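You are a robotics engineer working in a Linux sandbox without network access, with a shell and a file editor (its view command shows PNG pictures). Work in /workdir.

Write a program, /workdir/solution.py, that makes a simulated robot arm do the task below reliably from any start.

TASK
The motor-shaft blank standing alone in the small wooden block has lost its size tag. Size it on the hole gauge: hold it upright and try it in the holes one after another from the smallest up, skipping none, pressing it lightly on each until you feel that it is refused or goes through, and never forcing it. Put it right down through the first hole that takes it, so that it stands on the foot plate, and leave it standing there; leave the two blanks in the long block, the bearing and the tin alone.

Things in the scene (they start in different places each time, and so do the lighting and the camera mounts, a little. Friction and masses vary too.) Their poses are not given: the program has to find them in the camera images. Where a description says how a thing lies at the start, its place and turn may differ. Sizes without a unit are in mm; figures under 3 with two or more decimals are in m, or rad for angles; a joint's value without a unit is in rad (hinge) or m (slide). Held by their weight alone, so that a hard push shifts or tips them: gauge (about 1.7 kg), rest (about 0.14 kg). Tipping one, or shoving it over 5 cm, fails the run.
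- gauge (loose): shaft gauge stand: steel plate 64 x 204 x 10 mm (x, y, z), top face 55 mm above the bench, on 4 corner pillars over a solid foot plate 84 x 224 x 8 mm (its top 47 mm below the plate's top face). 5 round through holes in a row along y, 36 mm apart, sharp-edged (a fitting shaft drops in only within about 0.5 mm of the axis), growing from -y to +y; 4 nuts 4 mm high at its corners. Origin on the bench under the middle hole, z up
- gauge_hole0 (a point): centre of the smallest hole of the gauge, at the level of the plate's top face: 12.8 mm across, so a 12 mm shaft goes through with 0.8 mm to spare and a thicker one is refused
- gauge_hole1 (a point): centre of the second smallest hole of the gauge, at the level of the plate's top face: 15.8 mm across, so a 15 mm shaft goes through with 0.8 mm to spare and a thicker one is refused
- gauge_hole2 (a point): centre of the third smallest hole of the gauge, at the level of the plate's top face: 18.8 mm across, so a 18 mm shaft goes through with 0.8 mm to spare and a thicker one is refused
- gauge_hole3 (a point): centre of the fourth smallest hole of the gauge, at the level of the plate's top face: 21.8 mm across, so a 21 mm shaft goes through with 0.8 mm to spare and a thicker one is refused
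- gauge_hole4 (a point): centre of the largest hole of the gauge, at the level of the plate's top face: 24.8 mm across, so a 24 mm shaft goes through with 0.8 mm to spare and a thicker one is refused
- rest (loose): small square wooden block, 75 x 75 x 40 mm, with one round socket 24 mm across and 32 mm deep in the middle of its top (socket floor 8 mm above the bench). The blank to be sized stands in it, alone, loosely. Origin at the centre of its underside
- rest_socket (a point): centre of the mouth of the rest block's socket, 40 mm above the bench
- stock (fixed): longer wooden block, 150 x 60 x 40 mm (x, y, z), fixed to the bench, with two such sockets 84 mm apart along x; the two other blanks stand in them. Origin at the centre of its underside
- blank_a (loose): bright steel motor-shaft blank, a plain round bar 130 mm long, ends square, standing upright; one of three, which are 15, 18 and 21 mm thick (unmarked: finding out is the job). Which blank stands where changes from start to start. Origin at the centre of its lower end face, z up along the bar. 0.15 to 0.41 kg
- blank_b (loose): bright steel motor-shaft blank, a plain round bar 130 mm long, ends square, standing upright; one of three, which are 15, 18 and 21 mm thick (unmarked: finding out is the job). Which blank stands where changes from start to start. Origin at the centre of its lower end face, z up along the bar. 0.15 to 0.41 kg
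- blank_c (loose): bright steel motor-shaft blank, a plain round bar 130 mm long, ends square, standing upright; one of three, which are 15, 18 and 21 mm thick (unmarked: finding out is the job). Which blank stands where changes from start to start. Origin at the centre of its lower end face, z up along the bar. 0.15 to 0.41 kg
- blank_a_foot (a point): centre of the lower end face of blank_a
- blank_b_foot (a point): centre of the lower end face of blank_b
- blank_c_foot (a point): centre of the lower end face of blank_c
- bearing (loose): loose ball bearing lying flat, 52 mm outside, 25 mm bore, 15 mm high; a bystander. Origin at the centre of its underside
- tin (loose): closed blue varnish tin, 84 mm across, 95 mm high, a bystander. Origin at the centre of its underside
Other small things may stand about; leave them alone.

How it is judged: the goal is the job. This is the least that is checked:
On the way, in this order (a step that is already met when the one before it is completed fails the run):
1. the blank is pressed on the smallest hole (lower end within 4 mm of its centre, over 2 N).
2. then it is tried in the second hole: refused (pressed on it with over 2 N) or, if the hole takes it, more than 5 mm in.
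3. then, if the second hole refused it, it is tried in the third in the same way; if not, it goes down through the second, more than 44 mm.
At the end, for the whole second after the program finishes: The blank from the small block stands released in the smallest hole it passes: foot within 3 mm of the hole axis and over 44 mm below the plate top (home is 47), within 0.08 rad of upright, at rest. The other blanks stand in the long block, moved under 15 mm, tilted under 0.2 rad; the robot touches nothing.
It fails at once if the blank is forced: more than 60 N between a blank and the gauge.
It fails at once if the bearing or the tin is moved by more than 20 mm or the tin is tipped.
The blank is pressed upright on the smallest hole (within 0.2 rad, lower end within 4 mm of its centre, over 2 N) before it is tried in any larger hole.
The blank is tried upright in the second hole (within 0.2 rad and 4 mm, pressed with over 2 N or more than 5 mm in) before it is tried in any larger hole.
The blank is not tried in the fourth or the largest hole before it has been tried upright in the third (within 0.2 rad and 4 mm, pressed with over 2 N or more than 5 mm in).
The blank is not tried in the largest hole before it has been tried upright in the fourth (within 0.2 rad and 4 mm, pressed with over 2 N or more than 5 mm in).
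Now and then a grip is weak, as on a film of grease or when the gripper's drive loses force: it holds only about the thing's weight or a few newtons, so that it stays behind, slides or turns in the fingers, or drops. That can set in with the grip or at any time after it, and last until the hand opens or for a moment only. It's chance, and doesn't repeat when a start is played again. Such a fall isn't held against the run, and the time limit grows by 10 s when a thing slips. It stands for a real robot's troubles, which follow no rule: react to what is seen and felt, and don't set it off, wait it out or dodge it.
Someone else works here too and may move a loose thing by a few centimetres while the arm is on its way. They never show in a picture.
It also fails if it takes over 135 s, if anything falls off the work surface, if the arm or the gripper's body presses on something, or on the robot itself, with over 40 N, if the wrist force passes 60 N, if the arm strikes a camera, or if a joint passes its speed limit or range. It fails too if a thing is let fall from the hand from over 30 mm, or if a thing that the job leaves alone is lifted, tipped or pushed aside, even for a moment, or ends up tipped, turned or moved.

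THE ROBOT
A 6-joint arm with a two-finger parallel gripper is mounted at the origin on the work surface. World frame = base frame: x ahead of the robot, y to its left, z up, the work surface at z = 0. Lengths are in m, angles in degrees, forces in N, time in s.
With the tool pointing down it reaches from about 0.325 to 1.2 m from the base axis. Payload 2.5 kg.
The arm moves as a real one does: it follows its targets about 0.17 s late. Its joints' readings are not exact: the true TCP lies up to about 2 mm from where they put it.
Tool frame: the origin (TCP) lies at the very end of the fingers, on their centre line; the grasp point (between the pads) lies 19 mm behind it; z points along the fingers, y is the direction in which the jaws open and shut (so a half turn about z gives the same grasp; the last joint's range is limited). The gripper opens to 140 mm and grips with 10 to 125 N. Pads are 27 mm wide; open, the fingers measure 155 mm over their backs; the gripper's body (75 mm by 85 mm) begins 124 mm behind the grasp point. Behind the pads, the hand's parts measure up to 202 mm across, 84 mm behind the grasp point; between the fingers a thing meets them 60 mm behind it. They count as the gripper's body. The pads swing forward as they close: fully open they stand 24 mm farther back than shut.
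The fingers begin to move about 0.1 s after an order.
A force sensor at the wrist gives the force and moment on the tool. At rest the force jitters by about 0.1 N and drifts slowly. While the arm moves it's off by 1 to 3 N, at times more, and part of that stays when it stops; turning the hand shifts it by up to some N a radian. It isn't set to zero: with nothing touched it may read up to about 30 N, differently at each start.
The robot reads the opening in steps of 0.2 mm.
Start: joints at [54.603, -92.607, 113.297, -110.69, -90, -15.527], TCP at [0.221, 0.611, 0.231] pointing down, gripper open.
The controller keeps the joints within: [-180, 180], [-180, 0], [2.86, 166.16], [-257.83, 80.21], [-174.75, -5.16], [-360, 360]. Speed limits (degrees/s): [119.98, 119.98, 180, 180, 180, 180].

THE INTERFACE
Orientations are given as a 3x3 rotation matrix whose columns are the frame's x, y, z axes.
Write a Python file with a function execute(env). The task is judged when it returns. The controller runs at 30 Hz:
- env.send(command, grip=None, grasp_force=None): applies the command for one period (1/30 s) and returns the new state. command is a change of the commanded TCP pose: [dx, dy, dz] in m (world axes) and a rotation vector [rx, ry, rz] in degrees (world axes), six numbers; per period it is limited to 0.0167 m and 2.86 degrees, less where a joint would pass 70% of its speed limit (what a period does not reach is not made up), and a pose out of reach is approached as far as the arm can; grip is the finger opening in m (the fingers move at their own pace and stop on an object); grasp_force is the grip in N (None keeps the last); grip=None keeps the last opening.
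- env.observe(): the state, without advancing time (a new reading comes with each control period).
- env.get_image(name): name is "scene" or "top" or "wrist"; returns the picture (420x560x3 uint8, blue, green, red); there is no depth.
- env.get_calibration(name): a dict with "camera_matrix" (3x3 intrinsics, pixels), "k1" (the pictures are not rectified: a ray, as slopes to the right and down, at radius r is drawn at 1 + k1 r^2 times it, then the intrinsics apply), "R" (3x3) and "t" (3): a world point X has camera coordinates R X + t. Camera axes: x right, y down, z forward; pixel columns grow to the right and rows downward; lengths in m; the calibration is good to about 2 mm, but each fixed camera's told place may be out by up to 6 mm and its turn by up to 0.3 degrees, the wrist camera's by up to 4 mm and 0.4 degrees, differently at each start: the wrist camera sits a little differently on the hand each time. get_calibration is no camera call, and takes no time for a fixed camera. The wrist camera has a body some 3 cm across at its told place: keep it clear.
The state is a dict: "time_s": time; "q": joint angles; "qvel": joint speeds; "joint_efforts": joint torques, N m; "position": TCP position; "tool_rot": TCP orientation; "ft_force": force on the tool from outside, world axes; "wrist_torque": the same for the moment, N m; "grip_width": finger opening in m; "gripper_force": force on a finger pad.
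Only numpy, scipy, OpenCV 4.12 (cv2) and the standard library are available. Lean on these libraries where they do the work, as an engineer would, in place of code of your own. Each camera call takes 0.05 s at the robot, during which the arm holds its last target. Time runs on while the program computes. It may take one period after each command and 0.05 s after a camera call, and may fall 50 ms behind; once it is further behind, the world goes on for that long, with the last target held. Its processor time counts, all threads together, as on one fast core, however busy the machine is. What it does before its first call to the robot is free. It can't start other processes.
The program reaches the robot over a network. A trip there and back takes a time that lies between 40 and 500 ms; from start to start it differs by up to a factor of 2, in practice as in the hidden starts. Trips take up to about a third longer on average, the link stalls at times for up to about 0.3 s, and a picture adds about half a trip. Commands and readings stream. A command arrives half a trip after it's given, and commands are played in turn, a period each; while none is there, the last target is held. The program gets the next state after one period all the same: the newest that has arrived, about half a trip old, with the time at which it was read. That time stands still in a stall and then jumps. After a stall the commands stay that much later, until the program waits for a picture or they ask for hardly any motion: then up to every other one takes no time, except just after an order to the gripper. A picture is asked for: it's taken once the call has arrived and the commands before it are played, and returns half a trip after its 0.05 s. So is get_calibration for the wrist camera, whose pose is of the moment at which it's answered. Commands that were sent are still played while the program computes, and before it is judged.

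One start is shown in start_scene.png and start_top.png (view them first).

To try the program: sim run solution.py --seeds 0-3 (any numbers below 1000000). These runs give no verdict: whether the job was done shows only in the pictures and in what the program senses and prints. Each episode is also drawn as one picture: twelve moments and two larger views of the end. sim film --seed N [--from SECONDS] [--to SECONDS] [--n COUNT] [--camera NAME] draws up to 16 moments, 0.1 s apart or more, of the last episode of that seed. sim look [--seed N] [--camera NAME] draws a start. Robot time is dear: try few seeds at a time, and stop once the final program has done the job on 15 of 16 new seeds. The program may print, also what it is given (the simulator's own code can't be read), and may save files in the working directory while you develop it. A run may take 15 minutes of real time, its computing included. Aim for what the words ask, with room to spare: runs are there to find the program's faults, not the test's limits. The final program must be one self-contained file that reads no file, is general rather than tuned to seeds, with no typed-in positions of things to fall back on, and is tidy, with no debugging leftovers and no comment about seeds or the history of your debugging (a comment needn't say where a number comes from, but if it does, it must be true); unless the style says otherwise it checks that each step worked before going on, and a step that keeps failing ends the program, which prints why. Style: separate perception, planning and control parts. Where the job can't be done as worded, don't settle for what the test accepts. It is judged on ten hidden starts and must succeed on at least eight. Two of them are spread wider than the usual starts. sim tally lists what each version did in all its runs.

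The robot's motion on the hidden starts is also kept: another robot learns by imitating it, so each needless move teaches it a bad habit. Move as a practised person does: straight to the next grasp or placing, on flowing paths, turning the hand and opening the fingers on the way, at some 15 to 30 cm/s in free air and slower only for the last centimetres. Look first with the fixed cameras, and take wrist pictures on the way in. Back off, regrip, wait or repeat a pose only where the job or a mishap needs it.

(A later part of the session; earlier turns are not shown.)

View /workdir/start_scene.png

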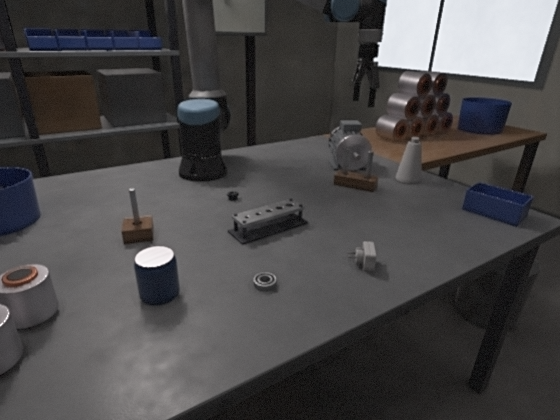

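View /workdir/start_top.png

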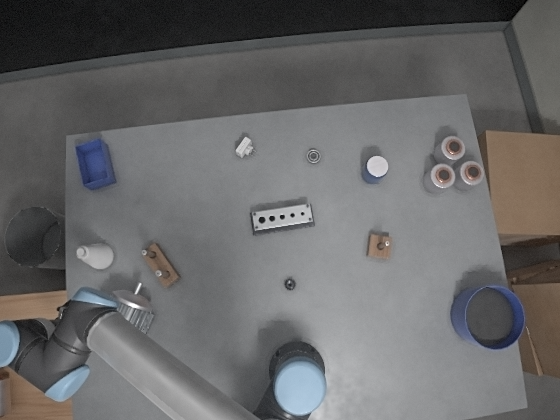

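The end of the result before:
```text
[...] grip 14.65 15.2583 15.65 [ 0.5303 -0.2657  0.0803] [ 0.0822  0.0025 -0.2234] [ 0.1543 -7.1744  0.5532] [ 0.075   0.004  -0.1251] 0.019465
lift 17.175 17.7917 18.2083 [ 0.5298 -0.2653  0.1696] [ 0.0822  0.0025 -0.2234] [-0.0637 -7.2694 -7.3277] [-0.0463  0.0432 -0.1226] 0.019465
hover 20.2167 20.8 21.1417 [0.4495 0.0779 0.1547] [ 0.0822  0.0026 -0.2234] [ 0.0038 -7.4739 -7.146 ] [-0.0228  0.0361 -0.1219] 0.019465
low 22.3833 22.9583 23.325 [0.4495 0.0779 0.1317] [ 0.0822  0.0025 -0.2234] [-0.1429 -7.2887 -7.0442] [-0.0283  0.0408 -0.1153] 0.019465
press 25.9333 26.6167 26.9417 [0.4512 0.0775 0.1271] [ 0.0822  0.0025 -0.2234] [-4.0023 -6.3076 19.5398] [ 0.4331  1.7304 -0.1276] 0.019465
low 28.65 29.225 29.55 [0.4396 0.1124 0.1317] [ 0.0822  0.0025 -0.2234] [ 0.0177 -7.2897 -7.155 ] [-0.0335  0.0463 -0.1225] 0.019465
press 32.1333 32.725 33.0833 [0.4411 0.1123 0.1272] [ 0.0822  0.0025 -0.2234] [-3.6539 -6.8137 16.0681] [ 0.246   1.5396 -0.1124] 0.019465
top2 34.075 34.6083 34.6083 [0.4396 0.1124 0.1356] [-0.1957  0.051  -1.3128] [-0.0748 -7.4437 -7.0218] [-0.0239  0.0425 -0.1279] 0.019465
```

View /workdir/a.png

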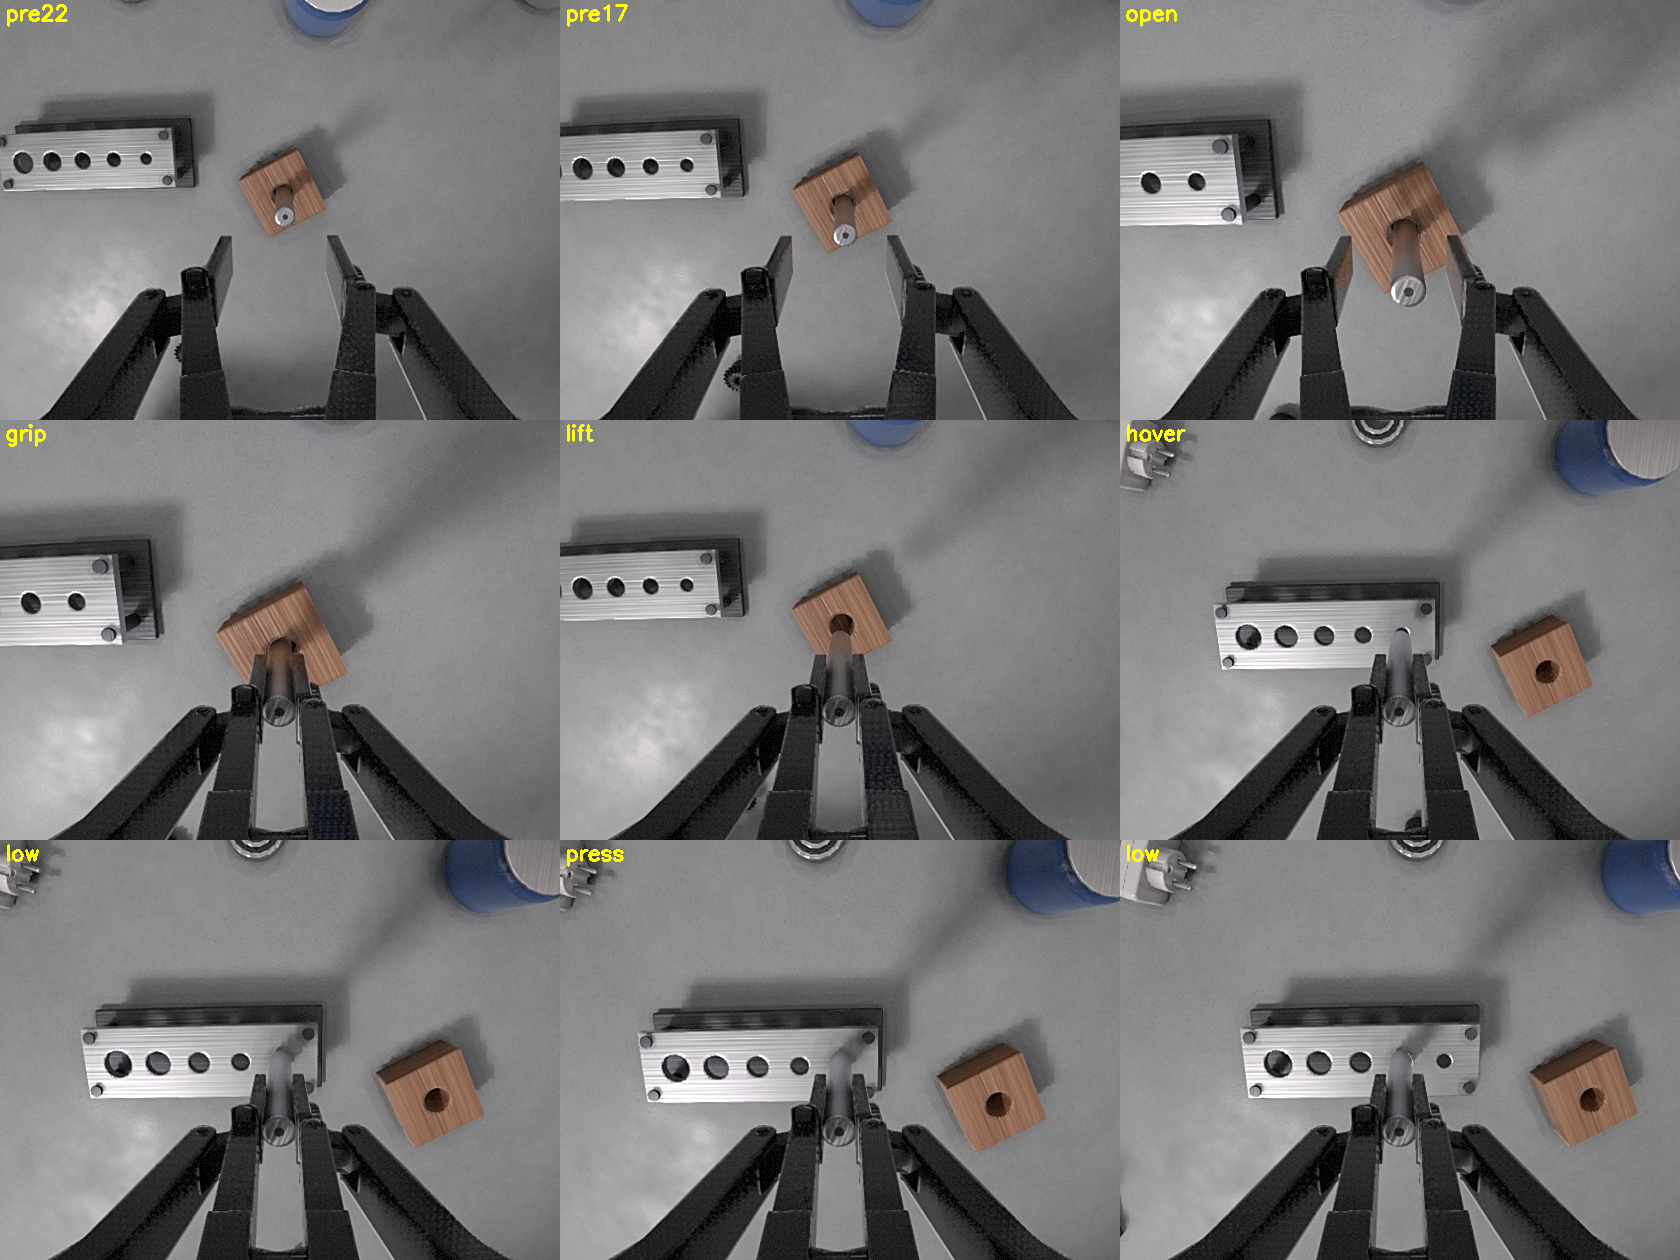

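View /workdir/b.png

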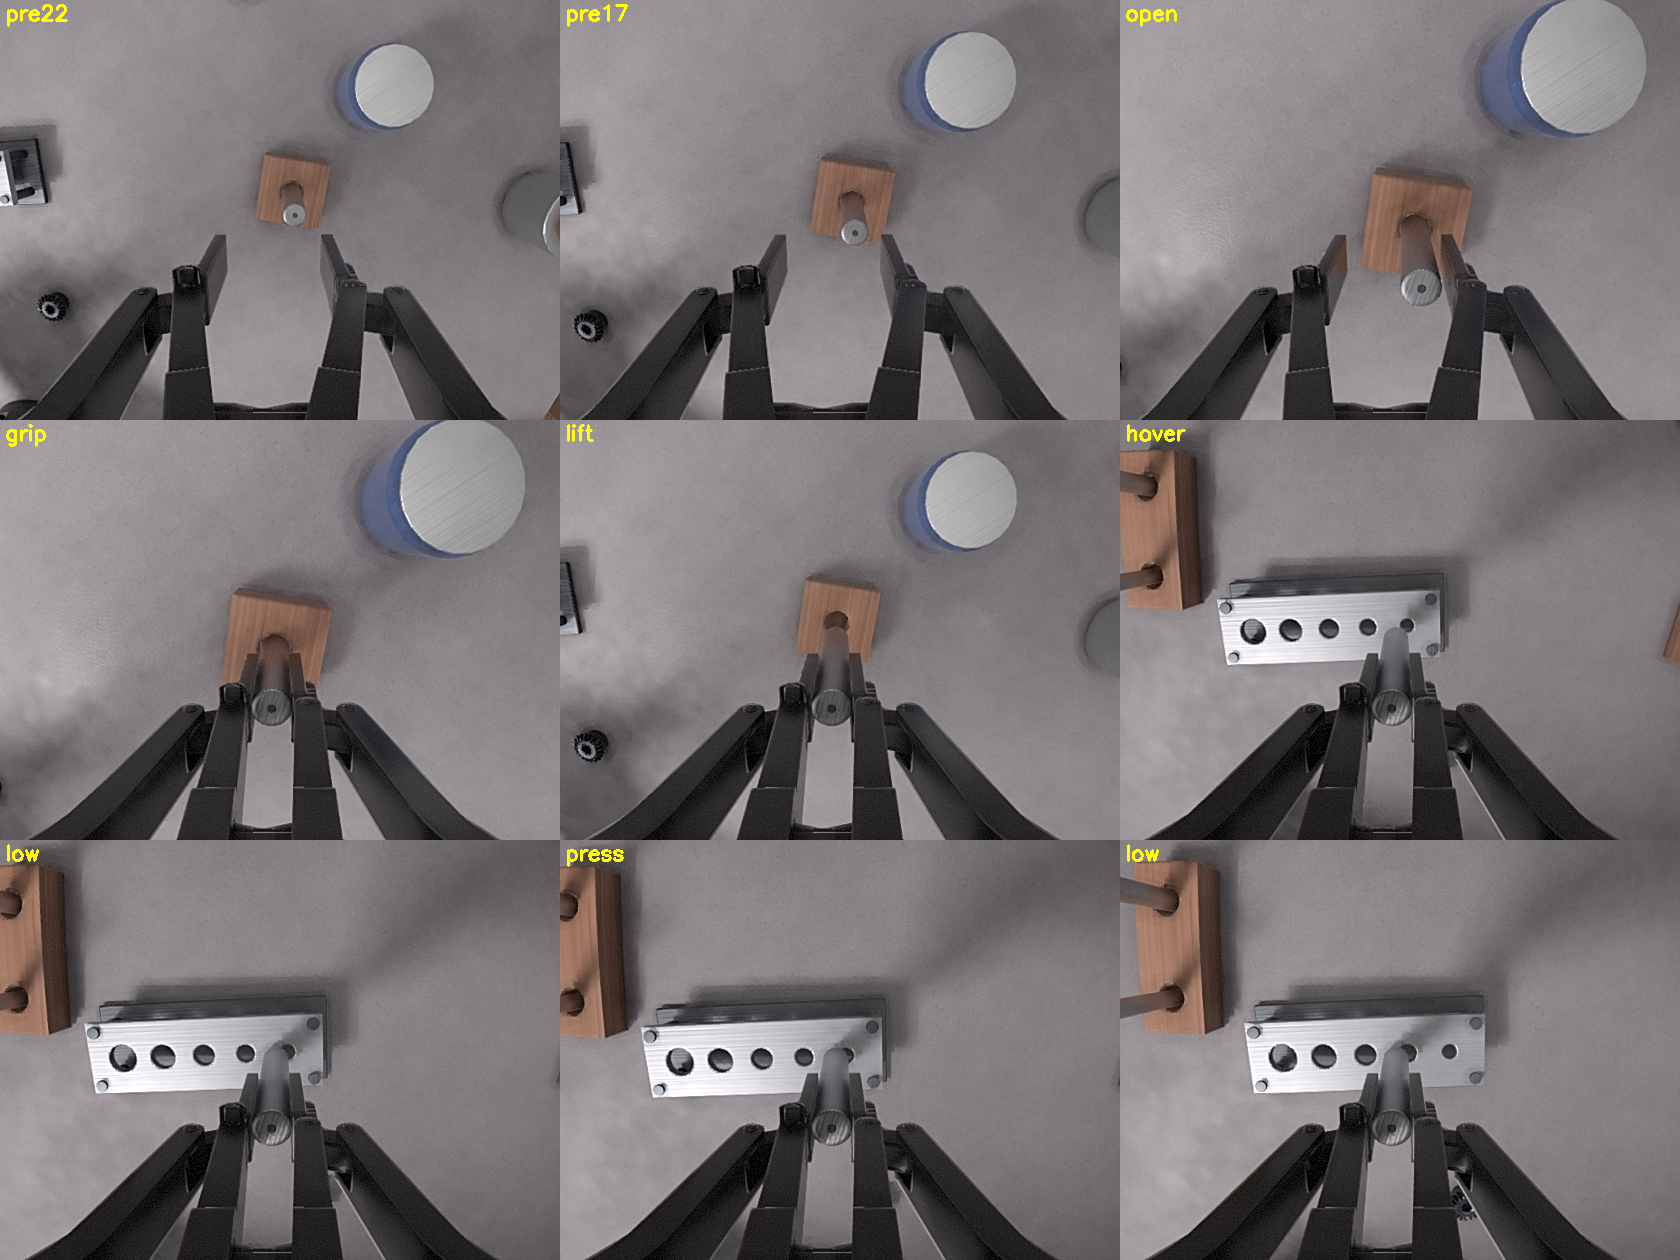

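```bash
cd /workdir; cat > show.py <<'E'
import pickle,sys,cv2,numpy as np
np.set_printoptions(precision=4,suppress=True,linewidth=200)
rows=[]
for f,o in (('590','a'),('32862','b')):
    log,pics=pickle.load(open('data/ex_%s.pkl'%f,'rb'))
    rows.append(np.hstack([cv2.resize(pics[k][1][185:315,215:315],None,fx=5,fy=5,interpolation=cv2.INTER_CUBIC) for k in (4,8,10,11)]))
    if o=='a':
      for P,R,s in log:
        if 23.5<s['time_s']<29.5 and round(s['time_s']*30)%2==0 or 13<s['time_s']<15 or 16<s['time_s']<17.6: print(round(s['time_s'],3),P*1000,s['position']*1000,s['ft_force'],s['wrist_torque'],s['grip_width'],s['gripper_force'])
cv2.imwrite('v.png',np.vstack(rows))
E
python3 show.py
```

View /workdir/v.png

```text
13.133 [ 459.4367 -205.2751   80.    ] [ 459.4211 -205.2193   79.9883] [  5.4422   5.3397 -12.5372] [ 0.085  -0.1314 -0.0134] 0.059998 0.0
13.167 [ 459.4367 -205.2751   80.    ] [ 459.447  -205.2449   80.0168] [  5.5022   5.3538 -12.5775] [ 0.0875 -0.131  -0.0222] 0.059998 0.0
13.2 [ 459.4367 -205.2751   80.    ] [ 459.3982 -205.2112   79.9609] [  5.5526   5.3056 -12.5882] [ 0.0834 -0.1325 -0.0147] 0.059998 0.0
13.233 [ 459.4367 -205.2751   80.    ] [ 459.445  -205.2524   80.0114] [  5.533    5.302  -12.6706] [ 0.0839 -0.1363 -0.0159] 0.059998 0.0
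13.267 [ 459.4367 -205.2751   80.    ] [ 459.4454 -205.2447   80.0187] [  5.4972   5.3069 -12.6511] [ 0.0807 -0.1274 -0.0081] 0.059998 0.0
13.3 [ 459.4367 -205.2751   80.    ] [ 459.4549 -205.2493   80.0433] [  5.4928   5.1984 -12.7918] [ 0.0895 -0.1426 -0.0097] 0.059998 0.0
13.308 [ 459.4367 -205.2751   80.    ] [ 459.4387 -205.2508   80.0208] [  5.5444   5.2909 -12.6553] [ 0.0837 -0.1318 -0.0091] 0.059998 0.0
13.342 [ 459.4367 -205.2751   80.    ] [ 459.4375 -205.2304   80.0038] [  5.4816   5.3447 -12.6114] [ 0.0867 -0.1368 -0.0131] 0.059998 0.0
13.375 [ 459.4367 -205.2751   80.    ] [ 459.4337 -205.26     80.0376] [  5.5822   5.2478 -12.691 ] [ 0.0755 -0.1265 -0.0108] 0.059998 0.0
13.408 [ 459.4367 -205.2751   80.    ] [ 459.4249 -205.258    80.0111] [  5.4961   5.1696 -12.6737] [ 0.0808 -0.128  -0.007 ] 0.059998 0.0
13.442 [ 459.4367 -205.2751   80.    ] [ 459.4433 -205.2686   80.0305] [  5.4496   5.31   -12.6736] [ 0.0752 -0.1315 -0.0132] 0.059998 0.0
13.467 [ 459.4367 -205.2751   80.    ] [ 459.4303 -205.2233   80.0139] [  5.5222   5.3428 -12.6947] [ 0.0812 -0.1312 -0.0034] 0.059998 0.0
13.5 [ 459.4367 -205.2751   80.    ] [ 459.4449 -205.2403   80.015 ] [  5.5279   5.2468 -12.6607] [ 0.0835 -0.1268 -0.0206] 0.059998 0.0
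13.533 [ 459.4367 -205.2751   80.    ] [ 459.4147 -205.2388   79.9938] [  5.5577   5.312  -12.665 ] [ 0.0742 -0.1247 -0.0113] 0.059998 0.0
13.567 [ 459.4367 -205.2751   80.    ] [ 459.4426 -205.2598   80.0215] [  5.396    5.2952 -12.6429] [ 0.0737 -0.1359 -0.0183] 0.059998 0.0
13.6 [ 459.4367 -205.2751   80.    ] [ 459.4248 -205.2592   80.0135] [  5.4316   5.2355 -12.6204] [ 0.0883 -0.1313 -0.0138] 0.059998 0.0
13.658 [ 459.4367 -205.2751   80.    ] [ 459.4358 -205.2336   80.0141] [  5.5901   5.217  -12.7052] [ 0.077  -0.1392 -0.0152] 0.054044 0.0
13.692 [ 459.4367 -205.2751   80.    ] [ 459.4382 -205.2403   80.0179] [  5.5558   5.3592 -12.6419] [ 0.0838 -0.1259 -0.0082] 0.046029 0.0
13.725 [ 459.4367 -205.2751   80.    ] [ 459.4337 -205.2285   80.0095] [  5.3456   5.2128 -12.702 ] [ 0.0848 -0.1311  0.0032] 0.037556 0.0
13.767 [ 459.4367 -205.2751   80.    ] [ 459.4455 -205.2482   80.0156] [  5.4809   5.2996 -12.5864] [ 0.0776 -0.135  -0.0138] 0.027251 0.00024606738406873774
13.8 [ 459.4367 -205.2751   80.    ] [ 459.476  -205.3259   80.0723] [  9.4023  13.2215 -11.4764] [ 1.4861 -0.8544 -0.0208] 0.019007 4.986177591781598
13.833 [ 459.4367 -205.2751   80.    ] [ 459.4397 -205.2606   80.0347] [  4.7403   4.3865 -11.9891] [-0.0438 -0.0587 -0.019 ] 0.016259 58.24766828503925
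13.867 [ 459.4367 -205.2751   80.    ] [ 459.4578 -205.2554   80.0443] [  5.4289   5.2058 -12.2794] [ 0.0916 -0.1445 -0.0128] 0.016259 58.25044184632134
13.9 [ 459.4367 -205.2751   80.    ] [ 459.4676 -205.2784   80.054 ] [  5.4469   5.1906 -12.2423] [ 0.0775 -0.1408 -0.012 ] 0.016259 58.2522512844298
13.908 [ 459.4367 -205.2751   80.    ] [ 459.4519 -205.2538   80.0425] [  5.4785   5.219  -12.1957] [ 0.0711 -0.1363 -0.0072] 0.016259 58.25253591989167
13.942 [ 459.4367 -205.2751   80.    ] [ 459.4536 -205.2821   80.0457] [  5.4318   5.2403 -12.262 ] [ 0.0817 -0.144  -0.0182] 0.016259 58.25318142247852
13.975 [ 459.4367 -205.2751   80.    ] [ 459.4786 -205.2823   80.0626] [  5.3945   5.2168 -12.2194] [ 0.0828 -0.1274 -0.0134] 0.016259 58.253673483850434
14.008 [ 459.4367 -205.2751   80.    ] [ 459.4592 -205.269    80.0436] [  5.4227   5.2574 -12.2421] [ 0.0776 -0.1463 -0.0115] 0.016259 58.25368972553406
14.042 [ 459.4367 -205.2751   80.    ] [ 459.4664 -205.2662   80.0541] [  5.4633   5.2831 -12.2893] [ 0.0785 -0.1333 -0.0196] 0.016259 58.25362650153693
14.058 [ 459.4367 -205.2751   80.    ] [ 459.473  -205.2528   80.0471] [  5.4745   5.2363 -12.2848] [ 0.0829 -0.1325 -0.0123] 0.016259 58.25370214122813
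14.067 [ 459.4367 -205.2751   80.    ] [ 459.4901 -205.2671   80.065 ] [  5.4372   5.2505 -12.2795] [ 0.0889 -0.1357 -0.0088] 0.016259 58.2542821863899
14.1 [ 459.4367 -205.2751   80.    ] [ 459.4702 -205.2994   80.0674] [  5.4159   5.2733 -12.1662] [ 0.0798 -0.1421 -0.0087] 0.016259 58.25418604421429
14.133 [ 459.4367 -205.2751   80.    ] [ 459.442  -205.2528   80.0302] [  5.5307   5.2364 -12.312 ] [ 0.0768 -0.1295 -0.0149] 0.016259 58.254408810753375
14.167 [ 459.4367 -205.2751   80.    ] [ 459.4363 -205.2652   80.0238] [  5.4668   5.2898 -12.2742] [ 0.0827 -0.1521 -0.0218] 0.016259 58.2541742711328
14.2 [ 459.4367 -205.2751   80.    ] [ 459.461  -205.2617   80.045 ] [  5.5379   5.2634 -12.3355] [ 0.0868 -0.1295 -0.0041] 0.016259 58.25438396539539
14.292 [ 459.4367 -205.2751   80.    ] [ 459.4815 -205.2895   80.069 ] [  5.5014   5.3168 -12.3367] [ 0.0843 -0.1466 -0.0274] 0.016259 58.25497352750972
14.325 [ 459.4367 -205.2751   80.    ] [ 459.4598 -205.2693   80.0317] [  5.5456   5.2481 -12.3385] [ 0.0738 -0.1459 -0.0136] 0.016259 58.25489229115192
14.358 [ 459.4367 -205.2751   80.    ] [ 459.4556 -205.257    80.0442] [  5.4373   5.185  -12.3472] [ 0.0822 -0.1464 -0.0102] 0.016259 58.255136251682416
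14.367 [ 459.4367 -205.2751   80.    ] [ 459.4594 -205.2474   80.0247] [  5.3977   5.2476 -12.2339] [ 0.0752 -0.1375 -0.02  ] 0.016259 58.255011813598685
14.4 [ 459.4367 -205.2751   80.    ] [ 459.4758 -205.2792   80.0548] [  5.5368   5.209  -12.3631] [ 0.0848 -0.1382 -0.0214] 0.016259 58.25512165494729
14.433 [ 459.4367 -205.2751   80.    ] [ 459.4924 -205.3042   80.0857] [  5.4976   5.0918 -12.4208] [ 0.0903 -0.1269 -0.0116] 0.016259 58.25548852211796
14.467 [ 459.4367 -205.2751   80.    ] [ 459.4484 -205.2523   80.0336] [  5.4795   5.1915 -12.2579] [ 0.085  -0.1363 -0.0016] 0.016259 58.25577869487461
14.5 [ 459.4367 -205.2751   80.    ] [ 459.4573 -205.2782   80.0317] [  5.4685   5.2694 -12.3067] [ 0.083  -0.143  -0.0148] 0.016259 58.25568154337816
14.542 [ 459.4367 -205.2751   80.    ] [ 459.4618 -205.2685   80.0368] [  5.457    5.1954 -12.2922] [ 0.0855 -0.1449 -0.0232] 0.016259 58.255757060833275
14.575 [ 459.4367 -205.2751   80.    ] [ 459.4613 -205.2814   80.0444] [  5.4915   5.2061 -12.2415] [ 0.0843 -0.1457 -0.002 ] 0.016259 58.255998670938425
14.608 [ 459.4367 -205.2751   80.    ] [ 459.461  -205.269    80.0506] [  5.4488   5.2117 -12.2773] [ 0.0745 -0.1318 -0.0155] 0.016259 58.2553741754964
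14.642 [ 459.4367 -205.2751   80.    ] [ 459.4555 -205.2704   80.032 ] [  5.4306   5.1469 -12.3635] [ 0.0762 -0.1397 -0.0104] 0.016259 58.255685137119144
14.692 [ 459.4367 -205.2751   80.    ] [ 459.4545 -205.2666   80.0501] [  5.4366   5.2165 -12.3066] [ 0.0752 -0.1351 -0.0099] 0.016259 58.256250604754314
14.725 [ 459.4367 -205.2751   80.    ] [ 459.477  -205.2689   80.0616] [  5.4517   5.1981 -12.2878] [ 0.084  -0.1465 -0.0022] 0.016259 58.256078285048716
14.758 [ 459.4367 -205.2751   80.    ] [ 459.4639 -205.2665   80.044 ] [  5.5073   5.1973 -12.315 ] [ 0.0749 -0.1401 -0.0222] 0.016259 58.25614501198288
14.792 [ 459.4367 -205.2751   80.    ] [ 459.4666 -205.2629   80.0455] [  5.4403   5.184  -12.3137] [ 0.079  -0.1333 -0.015 ] 0.016259 58.25616982067004
14.817 [ 459.4367 -205.2751   80.    ] [ 459.4399 -205.2733   80.0326] [  5.4421   5.2009 -12.3314] [ 0.0737 -0.1339 -0.0073] 0.016259 58.256211042171344
14.85 [ 459.4367 -205.2751   80.    ] [ 459.4454 -205.28     80.0259] [  5.4817   5.1315 -12.2462] [ 0.0856 -0.1389 -0.0116] 0.016259 58.256251600105315
14.883 [ 459.4367 -205.2751   80.    ] [ 459.454  -205.2638   80.0317] [  5.4003   5.1979 -12.3416] [ 0.083  -0.1338 -0.0177] 0.016259 58.25623007607646
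14.917 [ 459.4367 -205.2751   80.    ] [ 459.4363 -205.2709   80.0286] [  5.5301   5.1629 -12.3024] [ 0.0859 -0.1442 -0.0102] 0.016259 58.25652762665413
14.95 [ 459.4367 -205.2751   80.    ] [ 459.484  -205.2622   80.0577] [  5.4194   5.2223 -12.3472] [ 0.0679 -0.1218 -0.0016] 0.016259 58.256164599442855
16.142 [ 459.4367 -205.2751   80.0317] [ 459.4957 -205.3012   80.085 ] [  5.5293   5.2295 -12.2919] [ 0.0865 -0.138  -0.0097] 0.016259 58.257016577990726
16.175 [ 459.4367 -205.2751   80.2407] [ 459.4734 -205.2789   80.0411] [  5.4427   5.1986 -12.2476] [ 0.0863 -0.1314 -0.0188] 0.016259 58.256754329195246
16.192 [ 459.4367 -205.2751   80.7704] [ 459.4443 -205.2606   80.0455] [  5.5983   5.2584 -12.3006] [ 0.0765 -0.1398 -0.0167] 0.016259 58.257108854013495
16.225 [ 459.4367 -205.2751   81.7294] [ 459.4698 -205.2716   80.0398] [  5.4911   5.231  -12.3287] [ 0.0945 -0.1421 -0.013 ] 0.016259 58.257286108564585
16.258 [ 459.4367 -205.2751   83.1944] [ 459.4635 -205.2766   80.0504] [  5.5232   5.2742 -12.3051] [ 0.0827 -0.1448 -0.0204] 0.016259 58.25711885292549
16.292 [ 459.4367 -205.2751   85.2128] [ 459.4601 -205.2726   80.037 ] [  5.4423   5.1994 -12.308 ] [ 0.0858 -0.14   -0.0091] 0.016259 58.257204865221865
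16.325 [ 459.4367 -205.2751   87.8052] [ 459.4653 -205.3239   80.0635] [  5.4117   5.1791 -12.2951] [ 0.0774 -0.1368 -0.0044] 0.016259 58.25723226356786
16.35 [ 459.4367 -205.2751   90.9682] [ 459.4468 -205.2736   80.0341] [  5.494    5.2617 -12.2807] [ 0.0835 -0.1407 -0.0136] 0.016259 58.25680478301365
16.383 [ 459.4367 -205.2751   94.6772] [ 459.4344 -205.2534   80.0175] [  5.4516   5.2153 -12.227 ] [ 0.0765 -0.1345 -0.0067] 0.016259 58.256966606131755
16.4 [ 459.4367 -205.2751   98.8889] [ 459.4544 -205.2657   80.0398] [  5.4013   5.1737 -12.3281] [ 0.0846 -0.1346 -0.0131] 0.016259 58.2570209732512
16.4 [ 459.4367 -205.2751  103.5439] [ 459.4544 -205.2657   80.0398] [  5.4013   5.1737 -12.3281] [ 0.0846 -0.1346 -0.0131] 0.016259 58.2570209732512
16.5 [ 459.4367 -205.2751  108.5696] [ 459.4475 -205.2644   80.039 ] [  5.4791   5.2312 -12.362 ] [ 0.0792 -0.1363 -0.0129] 0.016259 58.25694248895161
16.533 [ 459.4367 -205.2751  113.8826] [ 459.474  -205.2807   80.0473] [  5.3646   5.185  -12.2199] [ 0.0851 -0.1421 -0.0136] 0.016259 58.256967107299715
16.567 [ 459.4367 -205.2751  119.3916] [ 459.4544 -205.2839   80.0543] [  5.5264   5.2889 -12.2585] [ 0.0802 -0.1407 -0.0091] 0.016259 58.25704001414124
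16.6 [ 459.4367 -205.2751  125.    ] [ 459.4569 -205.2803   80.0434] [  5.4875   5.1578 -12.2135] [ 0.0909 -0.1353 -0.0107] 0.016259 58.257144367089495
16.633 [ 459.4367 -205.2751  130.6084] [ 459.4461 -205.2579   80.0143] [  5.4698   5.1162 -12.37  ] [ 0.0682 -0.1389 -0.0135] 0.016259 58.257327784085646
16.667 [ 459.4367 -205.2751  136.1174] [ 459.4488 -205.2482   80.047 ] [  5.5704   5.1153 -12.9045] [ 0.0385 -0.1791 -0.0063] 0.016259 58.24233054416254
16.7 [ 459.4367 -205.2751  141.4304] [ 459.4195 -205.2262   80.1001] [  5.5984   5.155  -14.5438] [ 0.0417 -0.2012 -0.011 ] 0.016259 58.209337420994416
16.733 [ 459.4367 -205.2751  146.4561] [ 459.3298 -205.1371   80.1887] [  5.4395   5.5415 -15.4651] [ 0.0952 -0.1197 -0.0071] 0.016259 58.220878491410986
16.767 [ 459.4367 -205.2751  151.1111] [ 459.2503 -205.0495   80.484 ] [  5.2628   5.2439 -15.6603] [ 0.0947 -0.1331 -0.0102] 0.016259 58.22393813577946
16.792 [ 459.4367 -205.2751  155.3228] [ 459.2097 -205.0149   80.9062] [  5.4958   5.211  -15.9468] [ 0.0795 -0.1239 -0.0169] 0.016259 58.22443182289135
16.825 [ 459.4367 -205.2751  159.0318] [ 459.1824 -204.99     81.8031] [  5.759    5.5435 -15.5662] [ 0.0834 -0.1385 -0.0131] 0.016259 58.22448878316209
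16.858 [ 459.4367 -205.2751  162.1948] [ 459.1456 -204.9761   83.0756] [  5.8348   4.9072 -15.8424] [ 0.0866 -0.1303 -0.0012] 0.016259 58.225543055450544
16.892 [ 459.4367 -205.2751  164.7872] [ 459.1275 -204.9506   84.8201] [  6.2554   4.9905 -15.9248] [ 0.0815 -0.1297 -0.0129] 0.016259 58.22741188458167
16.925 [ 459.4367 -205.2751  166.8056] [ 459.1192 -204.9424   87.035 ] [  5.9654   5.0574 -16.4169] [ 0.082  -0.1306 -0.0256] 0.016259 58.22886199573986
16.925 [ 459.4367 -205.2751  168.2706] [ 459.1192 -204.9424   87.035 ] [  5.9654   5.0574 -16.4169] [ 0.082  -0.1306 -0.0256] 0.016259 58.22886199573986
16.925 [ 459.4367 -205.2751  169.2296] [ 459.1192 -204.9424   87.035 ] [  5.9654   5.0574 -16.4169] [ 0.082  -0.1306 -0.0256] 0.016259 58.22886199573986
16.925 [ 459.4367 -205.2751  169.7593] [ 459.1192 -204.9424   87.035 ] [  5.9654   5.0574 -16.4169] [ 0.082  -0.1306 -0.0256] 0.016259 58.22886199573986
16.958 [ 459.4367 -205.2751  169.9683] [ 459.1197 -204.9364   89.7623] [  5.3497   4.6832 -16.2704] [ 0.0806 -0.1284 -0.0108] 0.016259 58.22985757200513
16.992 [ 459.4367 -205.2751  170.    ] [ 459.1393 -204.9946   93.0143] [  5.6286   4.945  -16.0528] [ 0.0867 -0.1369 -0.0214] 0.016259 58.23061166214757
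17.025 [ 459.4367 -205.2751  170.    ] [ 459.1909 -204.9934   96.7179] [  5.2939   5.3423 -15.1578] [ 0.0826 -0.1325 -0.014 ] 0.016259 58.23091851139907
17.058 [ 459.4367 -205.2751  170.    ] [ 459.209  -205.051   100.8347] [  5.8478   4.2003 -15.4949] [ 0.0959 -0.1287 -0.0091] 0.016259 58.2314057147596
17.117 [ 459.4367 -205.2751  170.    ] [ 459.2658 -205.0932  108.9078] [  5.6135   5.7784 -14.6204] [ 0.0893 -0.1397 -0.0086] 0.016259 58.23279973876197
17.15 [ 459.4367 -205.2751  170.    ] [ 459.3227 -205.159   113.94  ] [  5.2978   5.9819 -14.6531] [ 0.0796 -0.1235 -0.0209] 0.016259 58.23349327140022
17.183 [ 459.4367 -205.2751  170.    ] [ 459.3324 -205.1564  119.0828] [  4.9222   5.684  -15.3993] [ 0.0766 -0.1318 -0.011 ] 0.016259 58.233720564167015
17.217 [ 459.4367 -205.2751  170.    ] [ 459.424  -205.2377  124.4186] [  5.6936   4.9007 -15.9065] [ 0.0849 -0.1327 -0.0234] 0.016259 58.234304231009446
17.342 [ 459.4367 -205.2751  170.    ] [ 459.5474 -205.3302  143.5165] [  5.4983   4.8357 -15.384 ] [ 0.0812 -0.1391 -0.0254] 0.016259 58.235485150362365
17.375 [ 459.4367 -205.2751  170.    ] [ 459.5507 -205.3368  148.0204] [  5.3754   4.9521 -15.5667] [ 0.0921 -0.1308 -0.0168] 0.016259 58.23548297281377
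17.383 [ 459.4367 -205.2751  170.    ] [ 459.5478 -205.3476  149.0892] [  5.4188   4.7715 -15.3635] [ 0.08   -0.1386 -0.0049] 0.016259 58.23516202624887
17.4 [ 459.4367 -205.2751  170.    ] [ 459.5575 -205.3737  151.1738] [  5.0741   5.2749 -14.89  ] [ 0.0775 -0.1287 -0.0139] 0.016259 58.235599888139404
17.433 [ 459.4367 -205.2751  170.    ] [ 459.5685 -205.3342  154.9639] [  5.189    4.9555 -15.4478] [ 0.0873 -0.1268 -0.0196] 0.016259 58.235349981696345
17.467 [ 459.4367 -205.2751  170.    ] [ 459.5775 -205.3741  158.3354] [  5.923    5.2014 -14.9525] [ 0.0732 -0.1271 -0.0246] 0.016259 58.235520050511695
17.5 [ 459.4367 -205.2751  170.    ] [ 459.5445 -205.3204  161.1433] [  5.5698   5.5946 -14.5488] [ 0.0746 -0.1315 -0.0164] 0.016259 58.235699136857875
17.55 [ 459.4367 -205.2751  170.    ] [ 459.5562 -205.3203  164.4682] [  5.5592   5.7783 -15.2396] [ 0.086  -0.1244 -0.0101] 0.016259 58.23578232375439
17.583 [ 459.4367 -205.2751  170.    ] [ 459.5276 -205.3067  166.077 ] [  5.6488   5.4372 -14.9166] [ 0.0848 -0.1196 -0.0139] 0.016259 58.235793733620085
24.058 [552.3745 -82.6579 131.7   ] [552.1644 -82.5215 131.7844] [  5.485    5.1419 -15.2009] [ 0.0948 -0.1242 -0.0076] 0.016259 58.260336414095946
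24.058 [552.3745 -82.6579 131.6   ] [552.1644 -82.5215 131.7844] [  5.485    5.1419 -15.2009] [ 0.0948 -0.1242 -0.0076] 0.016259 58.260336414095946
24.058 [552.3745 -82.6579 131.5   ] [552.1644 -82.5215 131.7844] [  5.485    5.1419 -15.2009] [ 0.0948 -0.1242 -0.0076] 0.016259 58.260336414095946
24.058 [552.3745 -82.6579 131.4   ] [552.1644 -82.5215 131.7844] [  5.485    5.1419 -15.2009] [ 0.0948 -0.1242 -0.0076] 0.016259 58.260336414095946
24.058 [552.3745 -82.6579 131.3   ] [552.1644 -82.5215 131.7844] [  5.485    5.1419 -15.2009] [ 0.0948 -0.1242 -0.0076] 0.016259 58.260336414095946
24.058 [552.3745 -82.6579 131.2   ] [552.1644 -82.5215 131.7844] [  5.485    5.1419 -15.2009] [ 0.0948 -0.1242 -0.0076] 0.016259 58.260336414095946
24.283 [552.3745 -82.6579 131.1   ] [552.2153 -82.5449 131.8233] [  5.5308   5.2465 -15.1822] [ 0.0868 -0.1312 -0.016 ] 0.016259 58.26056169171352
24.317 [552.3745 -82.6579 131.    ] [552.2027 -82.5421 131.8172] [  5.4903   5.2208 -15.2049] [ 0.0988 -0.1244 -0.0155] 0.016259 58.259993042447604
24.392 [552.3745 -82.6579 130.8   ] [552.1964 -82.5507 131.8177] [  5.508    5.2055 -15.1727] [ 0.0791 -0.1273 -0.014 ] 0.016259 58.25959535257425
24.458 [552.3745 -82.6579 130.6   ] [552.1582 -82.5356 131.7906] [  5.4946   5.1035 -15.2204] [ 0.0915 -0.1214 -0.0253] 0.016259 58.25991242600139
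24.6 [552.3745 -82.6579 130.2   ] [552.1678 -82.5065 131.735 ] [  5.534    5.1845 -15.0689] [ 0.0832 -0.141  -0.0142] 0.016259 58.259478666004725
24.675 [552.3745 -82.6579 129.9   ] [552.1758 -82.55   131.6349] [  5.5681   5.2014 -15.0721] [ 0.0956 -0.1312 -0.0198] 0.016259 58.260050388635136
24.742 [552.3745 -82.6579 129.7   ] [552.1709 -82.5235 131.4581] [  5.2641   5.019  -15.111 ] [ 0.0931 -0.1311 -0.0124] 0.016259 58.25979600136634
24.792 [552.3745 -82.6579 129.5   ] [552.1653 -82.5429 131.3337] [  5.2932   5.0617 -15.1512] [ 0.0879 -0.1267 -0.0205] 0.016259 58.259996582055464
24.8 [552.3745 -82.6579 129.4   ] [552.2017 -82.5281 131.3567] [  5.3643   5.3405 -15.155 ] [ 0.085  -0.1283 -0.0073] 0.016259 58.25978134351317
24.867 [552.3745 -82.6579 129.2   ] [552.1656 -82.5202 131.1261] [  5.4207   5.2053 -15.2409] [ 0.0828 -0.1303 -0.0162] 0.016259 58.259913398651406
24.933 [552.3745 -82.6579 129.    ] [552.2181 -82.5486 130.9854] [  5.4001   5.3296 -15.2279] [ 0.082  -0.1263 -0.0163] 0.016259 58.26001348730642
24.942 [552.3745 -82.6579 128.9   ] [552.1975 -82.5314 130.9221] [  5.4964   5.3043 -15.3409] [ 0.0881 -0.1296 -0.011 ] 0.016259 58.25986846641172
25.0 [552.3745 -82.6579 128.7   ] [552.1512 -82.5426 130.7226] [  5.3067   5.1348 -15.2513] [ 0.0943 -0.1338 -0.0117] 0.016259 58.260267916484736
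25.067 [552.3745 -82.6579 128.5   ] [552.162  -82.5339 130.5085] [  5.6046   5.2411 -15.2063] [ 0.0863 -0.1272 -0.0101] 0.016259 58.260419995640405
25.2 [552.3745 -82.6579 128.4   ] [552.1964 -82.497  130.1168] [  5.5649   5.1471 -15.1375] [ 0.0925 -0.1295 -0.0218] 0.016259 58.26002346875612
25.267 [552.3745 -82.6579 128.1   ] [552.1924 -82.5146 129.9352] [  5.5197   4.9889 -15.2761] [ 0.0845 -0.1314  0.0056] 0.016259 58.25977434462402
25.333 [552.3745 -82.6579 127.9   ] [552.1639 -82.5402 129.7069] [  5.3454   5.2164 -15.263 ] [ 0.0864 -0.1231 -0.0099] 0.016259 58.26087704859674
25.392 [552.3745 -82.6579 127.7   ] [552.1643 -82.5276 129.5462] [  5.4467   5.204  -15.2213] [ 0.087  -0.1377 -0.0086] 0.016259 58.260287444572896
25.4 [552.3745 -82.6579 127.6   ] [552.1771 -82.5271 129.5301] [  5.483    5.1951 -15.1938] [ 0.0935 -0.1284 -0.011 ] 0.016259 58.2598213898018
25.467 [552.3745 -82.6579 127.4   ] [552.1716 -82.514  129.3263] [  5.6351   5.2724 -15.2224] [ 0.0896 -0.1322 -0.0228] 0.016259 58.25912139611319
25.533 [552.3745 -82.6579 127.2   ] [552.1842 -82.5313 129.1315] [  5.515    5.1558 -15.1458] [ 0.0888 -0.1315 -0.0272] 0.016259 58.2594515173696
25.608 [552.3745 -82.6579 127.1   ] [552.1769 -82.5095 128.9092] [  5.6236   5.1048 -15.2124] [ 0.0915 -0.128  -0.0079] 0.016259 58.26013010751922
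25.675 [552.3745 -82.6579 126.9   ] [552.174  -82.5276 128.7251] [  5.4531   5.2246 -15.1178] [ 0.0828 -0.1353 -0.0203] 0.016259 58.260365754249506
25.733 [552.3745 -82.6579 126.7   ] [552.1772 -82.5434 128.5555] [  5.3156   5.2445 -14.9127] [ 0.0976 -0.1375 -0.008 ] 0.016259 58.2601318921661
26.0 [552.3745 -82.6579 126.    ] [552.176  -82.5299 127.7279] [  5.485    5.1836 -15.0467] [ 0.0938 -0.1281 -0.0161] 0.016259 58.25993145466782
26.067 [552.3745 -82.6579 125.8   ] [552.1491 -82.5409 127.5125] [  5.486    5.0785 -14.8544] [ 0.0925 -0.1383 -0.0091] 0.016259 58.26057604223024
26.133 [552.3745 -82.6579 125.6   ] [552.1828 -82.5368 127.3446] [  5.557    5.1452 -15.1883] [ 0.0894 -0.1314 -0.014 ] 0.016259 58.260194281465374
26.15 [552.3745 -82.6579 125.5   ] [552.1806 -82.5107 127.285 ] [  5.6078   5.0343 -15.1219] [ 0.0921 -0.1344 -0.0106] 0.016259 58.25966467440594
26.15 [552.3745 -82.6579 125.4   ] [552.1806 -82.5107 127.285 ] [  5.6078   5.0343 -15.1219] [ 0.0921 -0.1344 -0.0106] 0.016259 58.25966467440594
26.15 [552.3745 -82.6579 125.3   ] [552.1806 -82.5107 127.285 ] [  5.6078   5.0343 -15.1219] [ 0.0921 -0.1344 -0.0106] 0.016259 58.25966467440594
26.25 [552.3745 -82.6579 125.    ] [552.188  -82.5558 127.0324] [  5.3144   5.2148 -13.3208] [ 0.1325 -0.0295 -0.0218] 0.016259 58.26634410652332
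26.283 [552.3745 -82.6579 124.9   ] [552.2286 -82.5435 127.0113] [  5.009    5.4669 -12.541 ] [ 0.18    0.0608 -0.0106] 0.016259 58.280694839777425
26.408 [552.3745 -82.6579 124.9   ] [552.4523 -82.6654 126.9593] [ 4.4889  5.535  -8.7137] [ 0.3255  0.3157 -0.0169] 0.016259 58.74412695004139
26.533 [552.3745 -82.6579 124.9   ] [552.6698 -82.7631 126.8636] [ 3.8463  5.9512 -4.6224] [ 0.4403  0.5795 -0.0133] 0.016259 59.16591635614168
26.6 [552.3745 -82.6579 124.9   ] [552.8014 -82.8406 126.844 ] [ 3.2917  6.056  -2.1811] [ 0.5034  0.7183 -0.018 ] 0.016259 59.379645932349376
26.608 [552.3745 -82.6579 124.9   ] [552.7949 -82.8382 126.797 ] [ 3.37    6.0726 -1.867 ] [ 0.4886  0.7501 -0.0176] 0.016259 59.40458516241051
26.608 [552.3745 -82.6579 124.9   ] [552.7949 -82.8382 126.797 ] [ 3.37    6.0726 -1.867 ] [ 0.4886  0.7501 -0.0176] 0.016259 59.40458516241051
26.675 [552.3745 -82.6579 124.9   ] [552.8996 -82.8676 126.7439] [2.9974 6.3399 0.1783] [ 0.5684  0.8809 -0.0076] 0.016259 59.61641045403667
26.742 [552.3745 -82.6579 124.9   ] [553.0907 -82.9728 126.7662] [2.5921 6.3139 2.353 ] [ 0.6272  1.0075 -0.0183] 0.016259 59.831648248946294
26.85 [552.3745 -82.6579 124.9   ] [553.2521 -83.0805 126.6643] [1.9331 6.6338 6.0015] [ 0.7276  1.2125 -0.0217] 0.016259 60.16757582605351
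28.008 [552.3745 -82.6579 125.0922] [553.6486 -83.258  126.5548] [ 0.9497  7.1054 11.9086] [ 0.9715  1.7522 -0.0251] 0.016259 60.81207840819843
28.075 [552.3745 -82.6579 126.1187] [553.6625 -83.2526 126.5813] [ 0.9732  7.2476 12.029 ] [ 0.9616  1.7593 -0.0212] 0.016259 60.81196905928664
28.117 [552.3745 -82.6579 128.0744] [553.6729 -83.2633 126.5936] [ 0.8861  7.263  11.9044] [ 0.9746  1.7475 -0.0078] 0.016259 60.811955946846865
28.125 [552.3745 -82.6579 129.2768] [553.6577 -83.2556 126.5701] [ 1.068   7.3441 11.7806] [ 0.9784  1.7439 -0.0246] 0.016259 60.81225367553998
28.192 [552.3745 -82.6579 131.7256] [553.674  -83.2675 126.5934] [ 0.8736  7.2216 11.9459] [ 0.9725  1.7555 -0.0172] 0.016259 60.81230332958512
28.258 [552.3745 -82.6579 133.6813] [553.6775 -83.2456 126.6   ] [ 0.9184  7.3754 11.7689] [ 0.9728  1.7468 -0.0163] 0.016259 60.81230192736257
28.342 [552.3745 -82.6579 134.7078] [553.6441 -83.2575 126.5649] [ 0.9319  7.3262 11.9396] [ 0.9783  1.7468 -0.0207] 0.016259 60.81213944242336
28.408 [552.3745 -82.6579 134.9   ] [553.6532 -83.2198 126.5733] [ 1.036   7.2085 11.8224] [ 0.9668  1.7421 -0.0161] 0.016259 60.81258195103146
28.725 [555.8846 -73.014  134.0733] [552.1902 -82.5428 129.2017] [  5.3702   5.4008 -14.8727] [ 0.0898 -0.1216 -0.0022] 0.016259 58.27361722360365
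28.792 [557.9821 -67.2513 133.5793] [552.2309 -82.5596 130.3971] [  5.4596   5.1024 -14.8941] [ 0.0844 -0.1346 -0.0087] 0.016259 58.273854438448325
28.858 [560.1576 -61.274  133.0669] [552.2347 -82.5523 131.0261] [  5.4473   5.3024 -15.0726] [ 0.0928 -0.1328 -0.0145] 0.016259 58.27352412685286
28.875 [561.1772 -58.4728 132.8267] [552.2446 -82.546  131.1219] [  5.1998   5.1507 -15.2248] [ 0.0905 -0.1216 -0.0133] 0.016259 58.273810325190425
28.933 [562.9056 -53.724  132.4196] [552.1803 -82.5269 131.3652] [  5.5827   5.3513 -15.4996] [ 0.0892 -0.1183 -0.0115] 0.016259 58.273162812693045
29.0 [564.061  -50.5497 132.1475] [552.1175 -82.5131 132.0543] [  5.8494   5.1953 -15.1281] [ 0.0933 -0.1251 -0.0155] 0.016259 58.272698911023326
29.05 [564.6749 -48.8629 132.0029] [552.1389 -82.5292 132.8239] [  5.5482   5.3391 -15.0742] [ 0.0799 -0.1259 -0.0105] 0.016259 58.27331816428341
29.083 [564.6873 -48.8289 132.    ] [552.1778 -82.5373 133.3315] [  5.562    5.2862 -15.0378] [ 0.0869 -0.1382 -0.007 ] 0.016259 58.273584090638906
29.117 [564.6873 -48.8289 132.    ] [552.2086 -82.5666 133.7578] [  5.8593   5.159  -14.9943] [ 0.0802 -0.1208 -0.0182] 0.016259 58.273675751988776
29.15 [564.6873 -48.8289 132.    ] [552.2421 -82.4984 134.0544] [  5.6829   4.8357 -15.0498] [ 0.0555 -0.1107 -0.0134] 0.016259 58.2738350937143
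29.25 [564.6873 -48.8289 132.    ] [552.5902 -81.6172 134.4568] [  5.1005   4.6357 -15.2335] [ 0.0016 -0.09   -0.0185] 0.016259 58.27010938839521
29.283 [564.6873 -48.8289 132.    ] [552.8227 -80.8052 134.3863] [  4.7995   4.3579 -15.3205] [-0.011  -0.0967 -0.0257] 0.016259 58.26807266974356
29.317 [564.6873 -48.8289 132.    ] [553.2688 -79.7175 134.3924] [  4.988    4.3191 -14.6525] [-0.0156 -0.0969 -0.0185] 0.016259 58.26707036525477
29.342 [564.6873 -48.8289 132.    ] [553.6334 -78.6928 134.3153] [  5.2897   4.9913 -14.7567] [-0.0178 -0.0882 -0.0123] 0.016259 58.26609075302258
29.408 [564.6873 -48.8289 132.    ] [554.993  -75.0045 134.0508] [  4.9072   4.0795 -14.3439] [ 0.0051 -0.1078 -0.0206] 0.016259 58.26613919343799
29.475 [564.6873 -48.8289 132.    ] [556.7455 -70.2474 133.6791] [  5.6089   5.3015 -15.46  ] [ 0.0356 -0.1178 -0.0191] 0.016259 58.26562808942981
```

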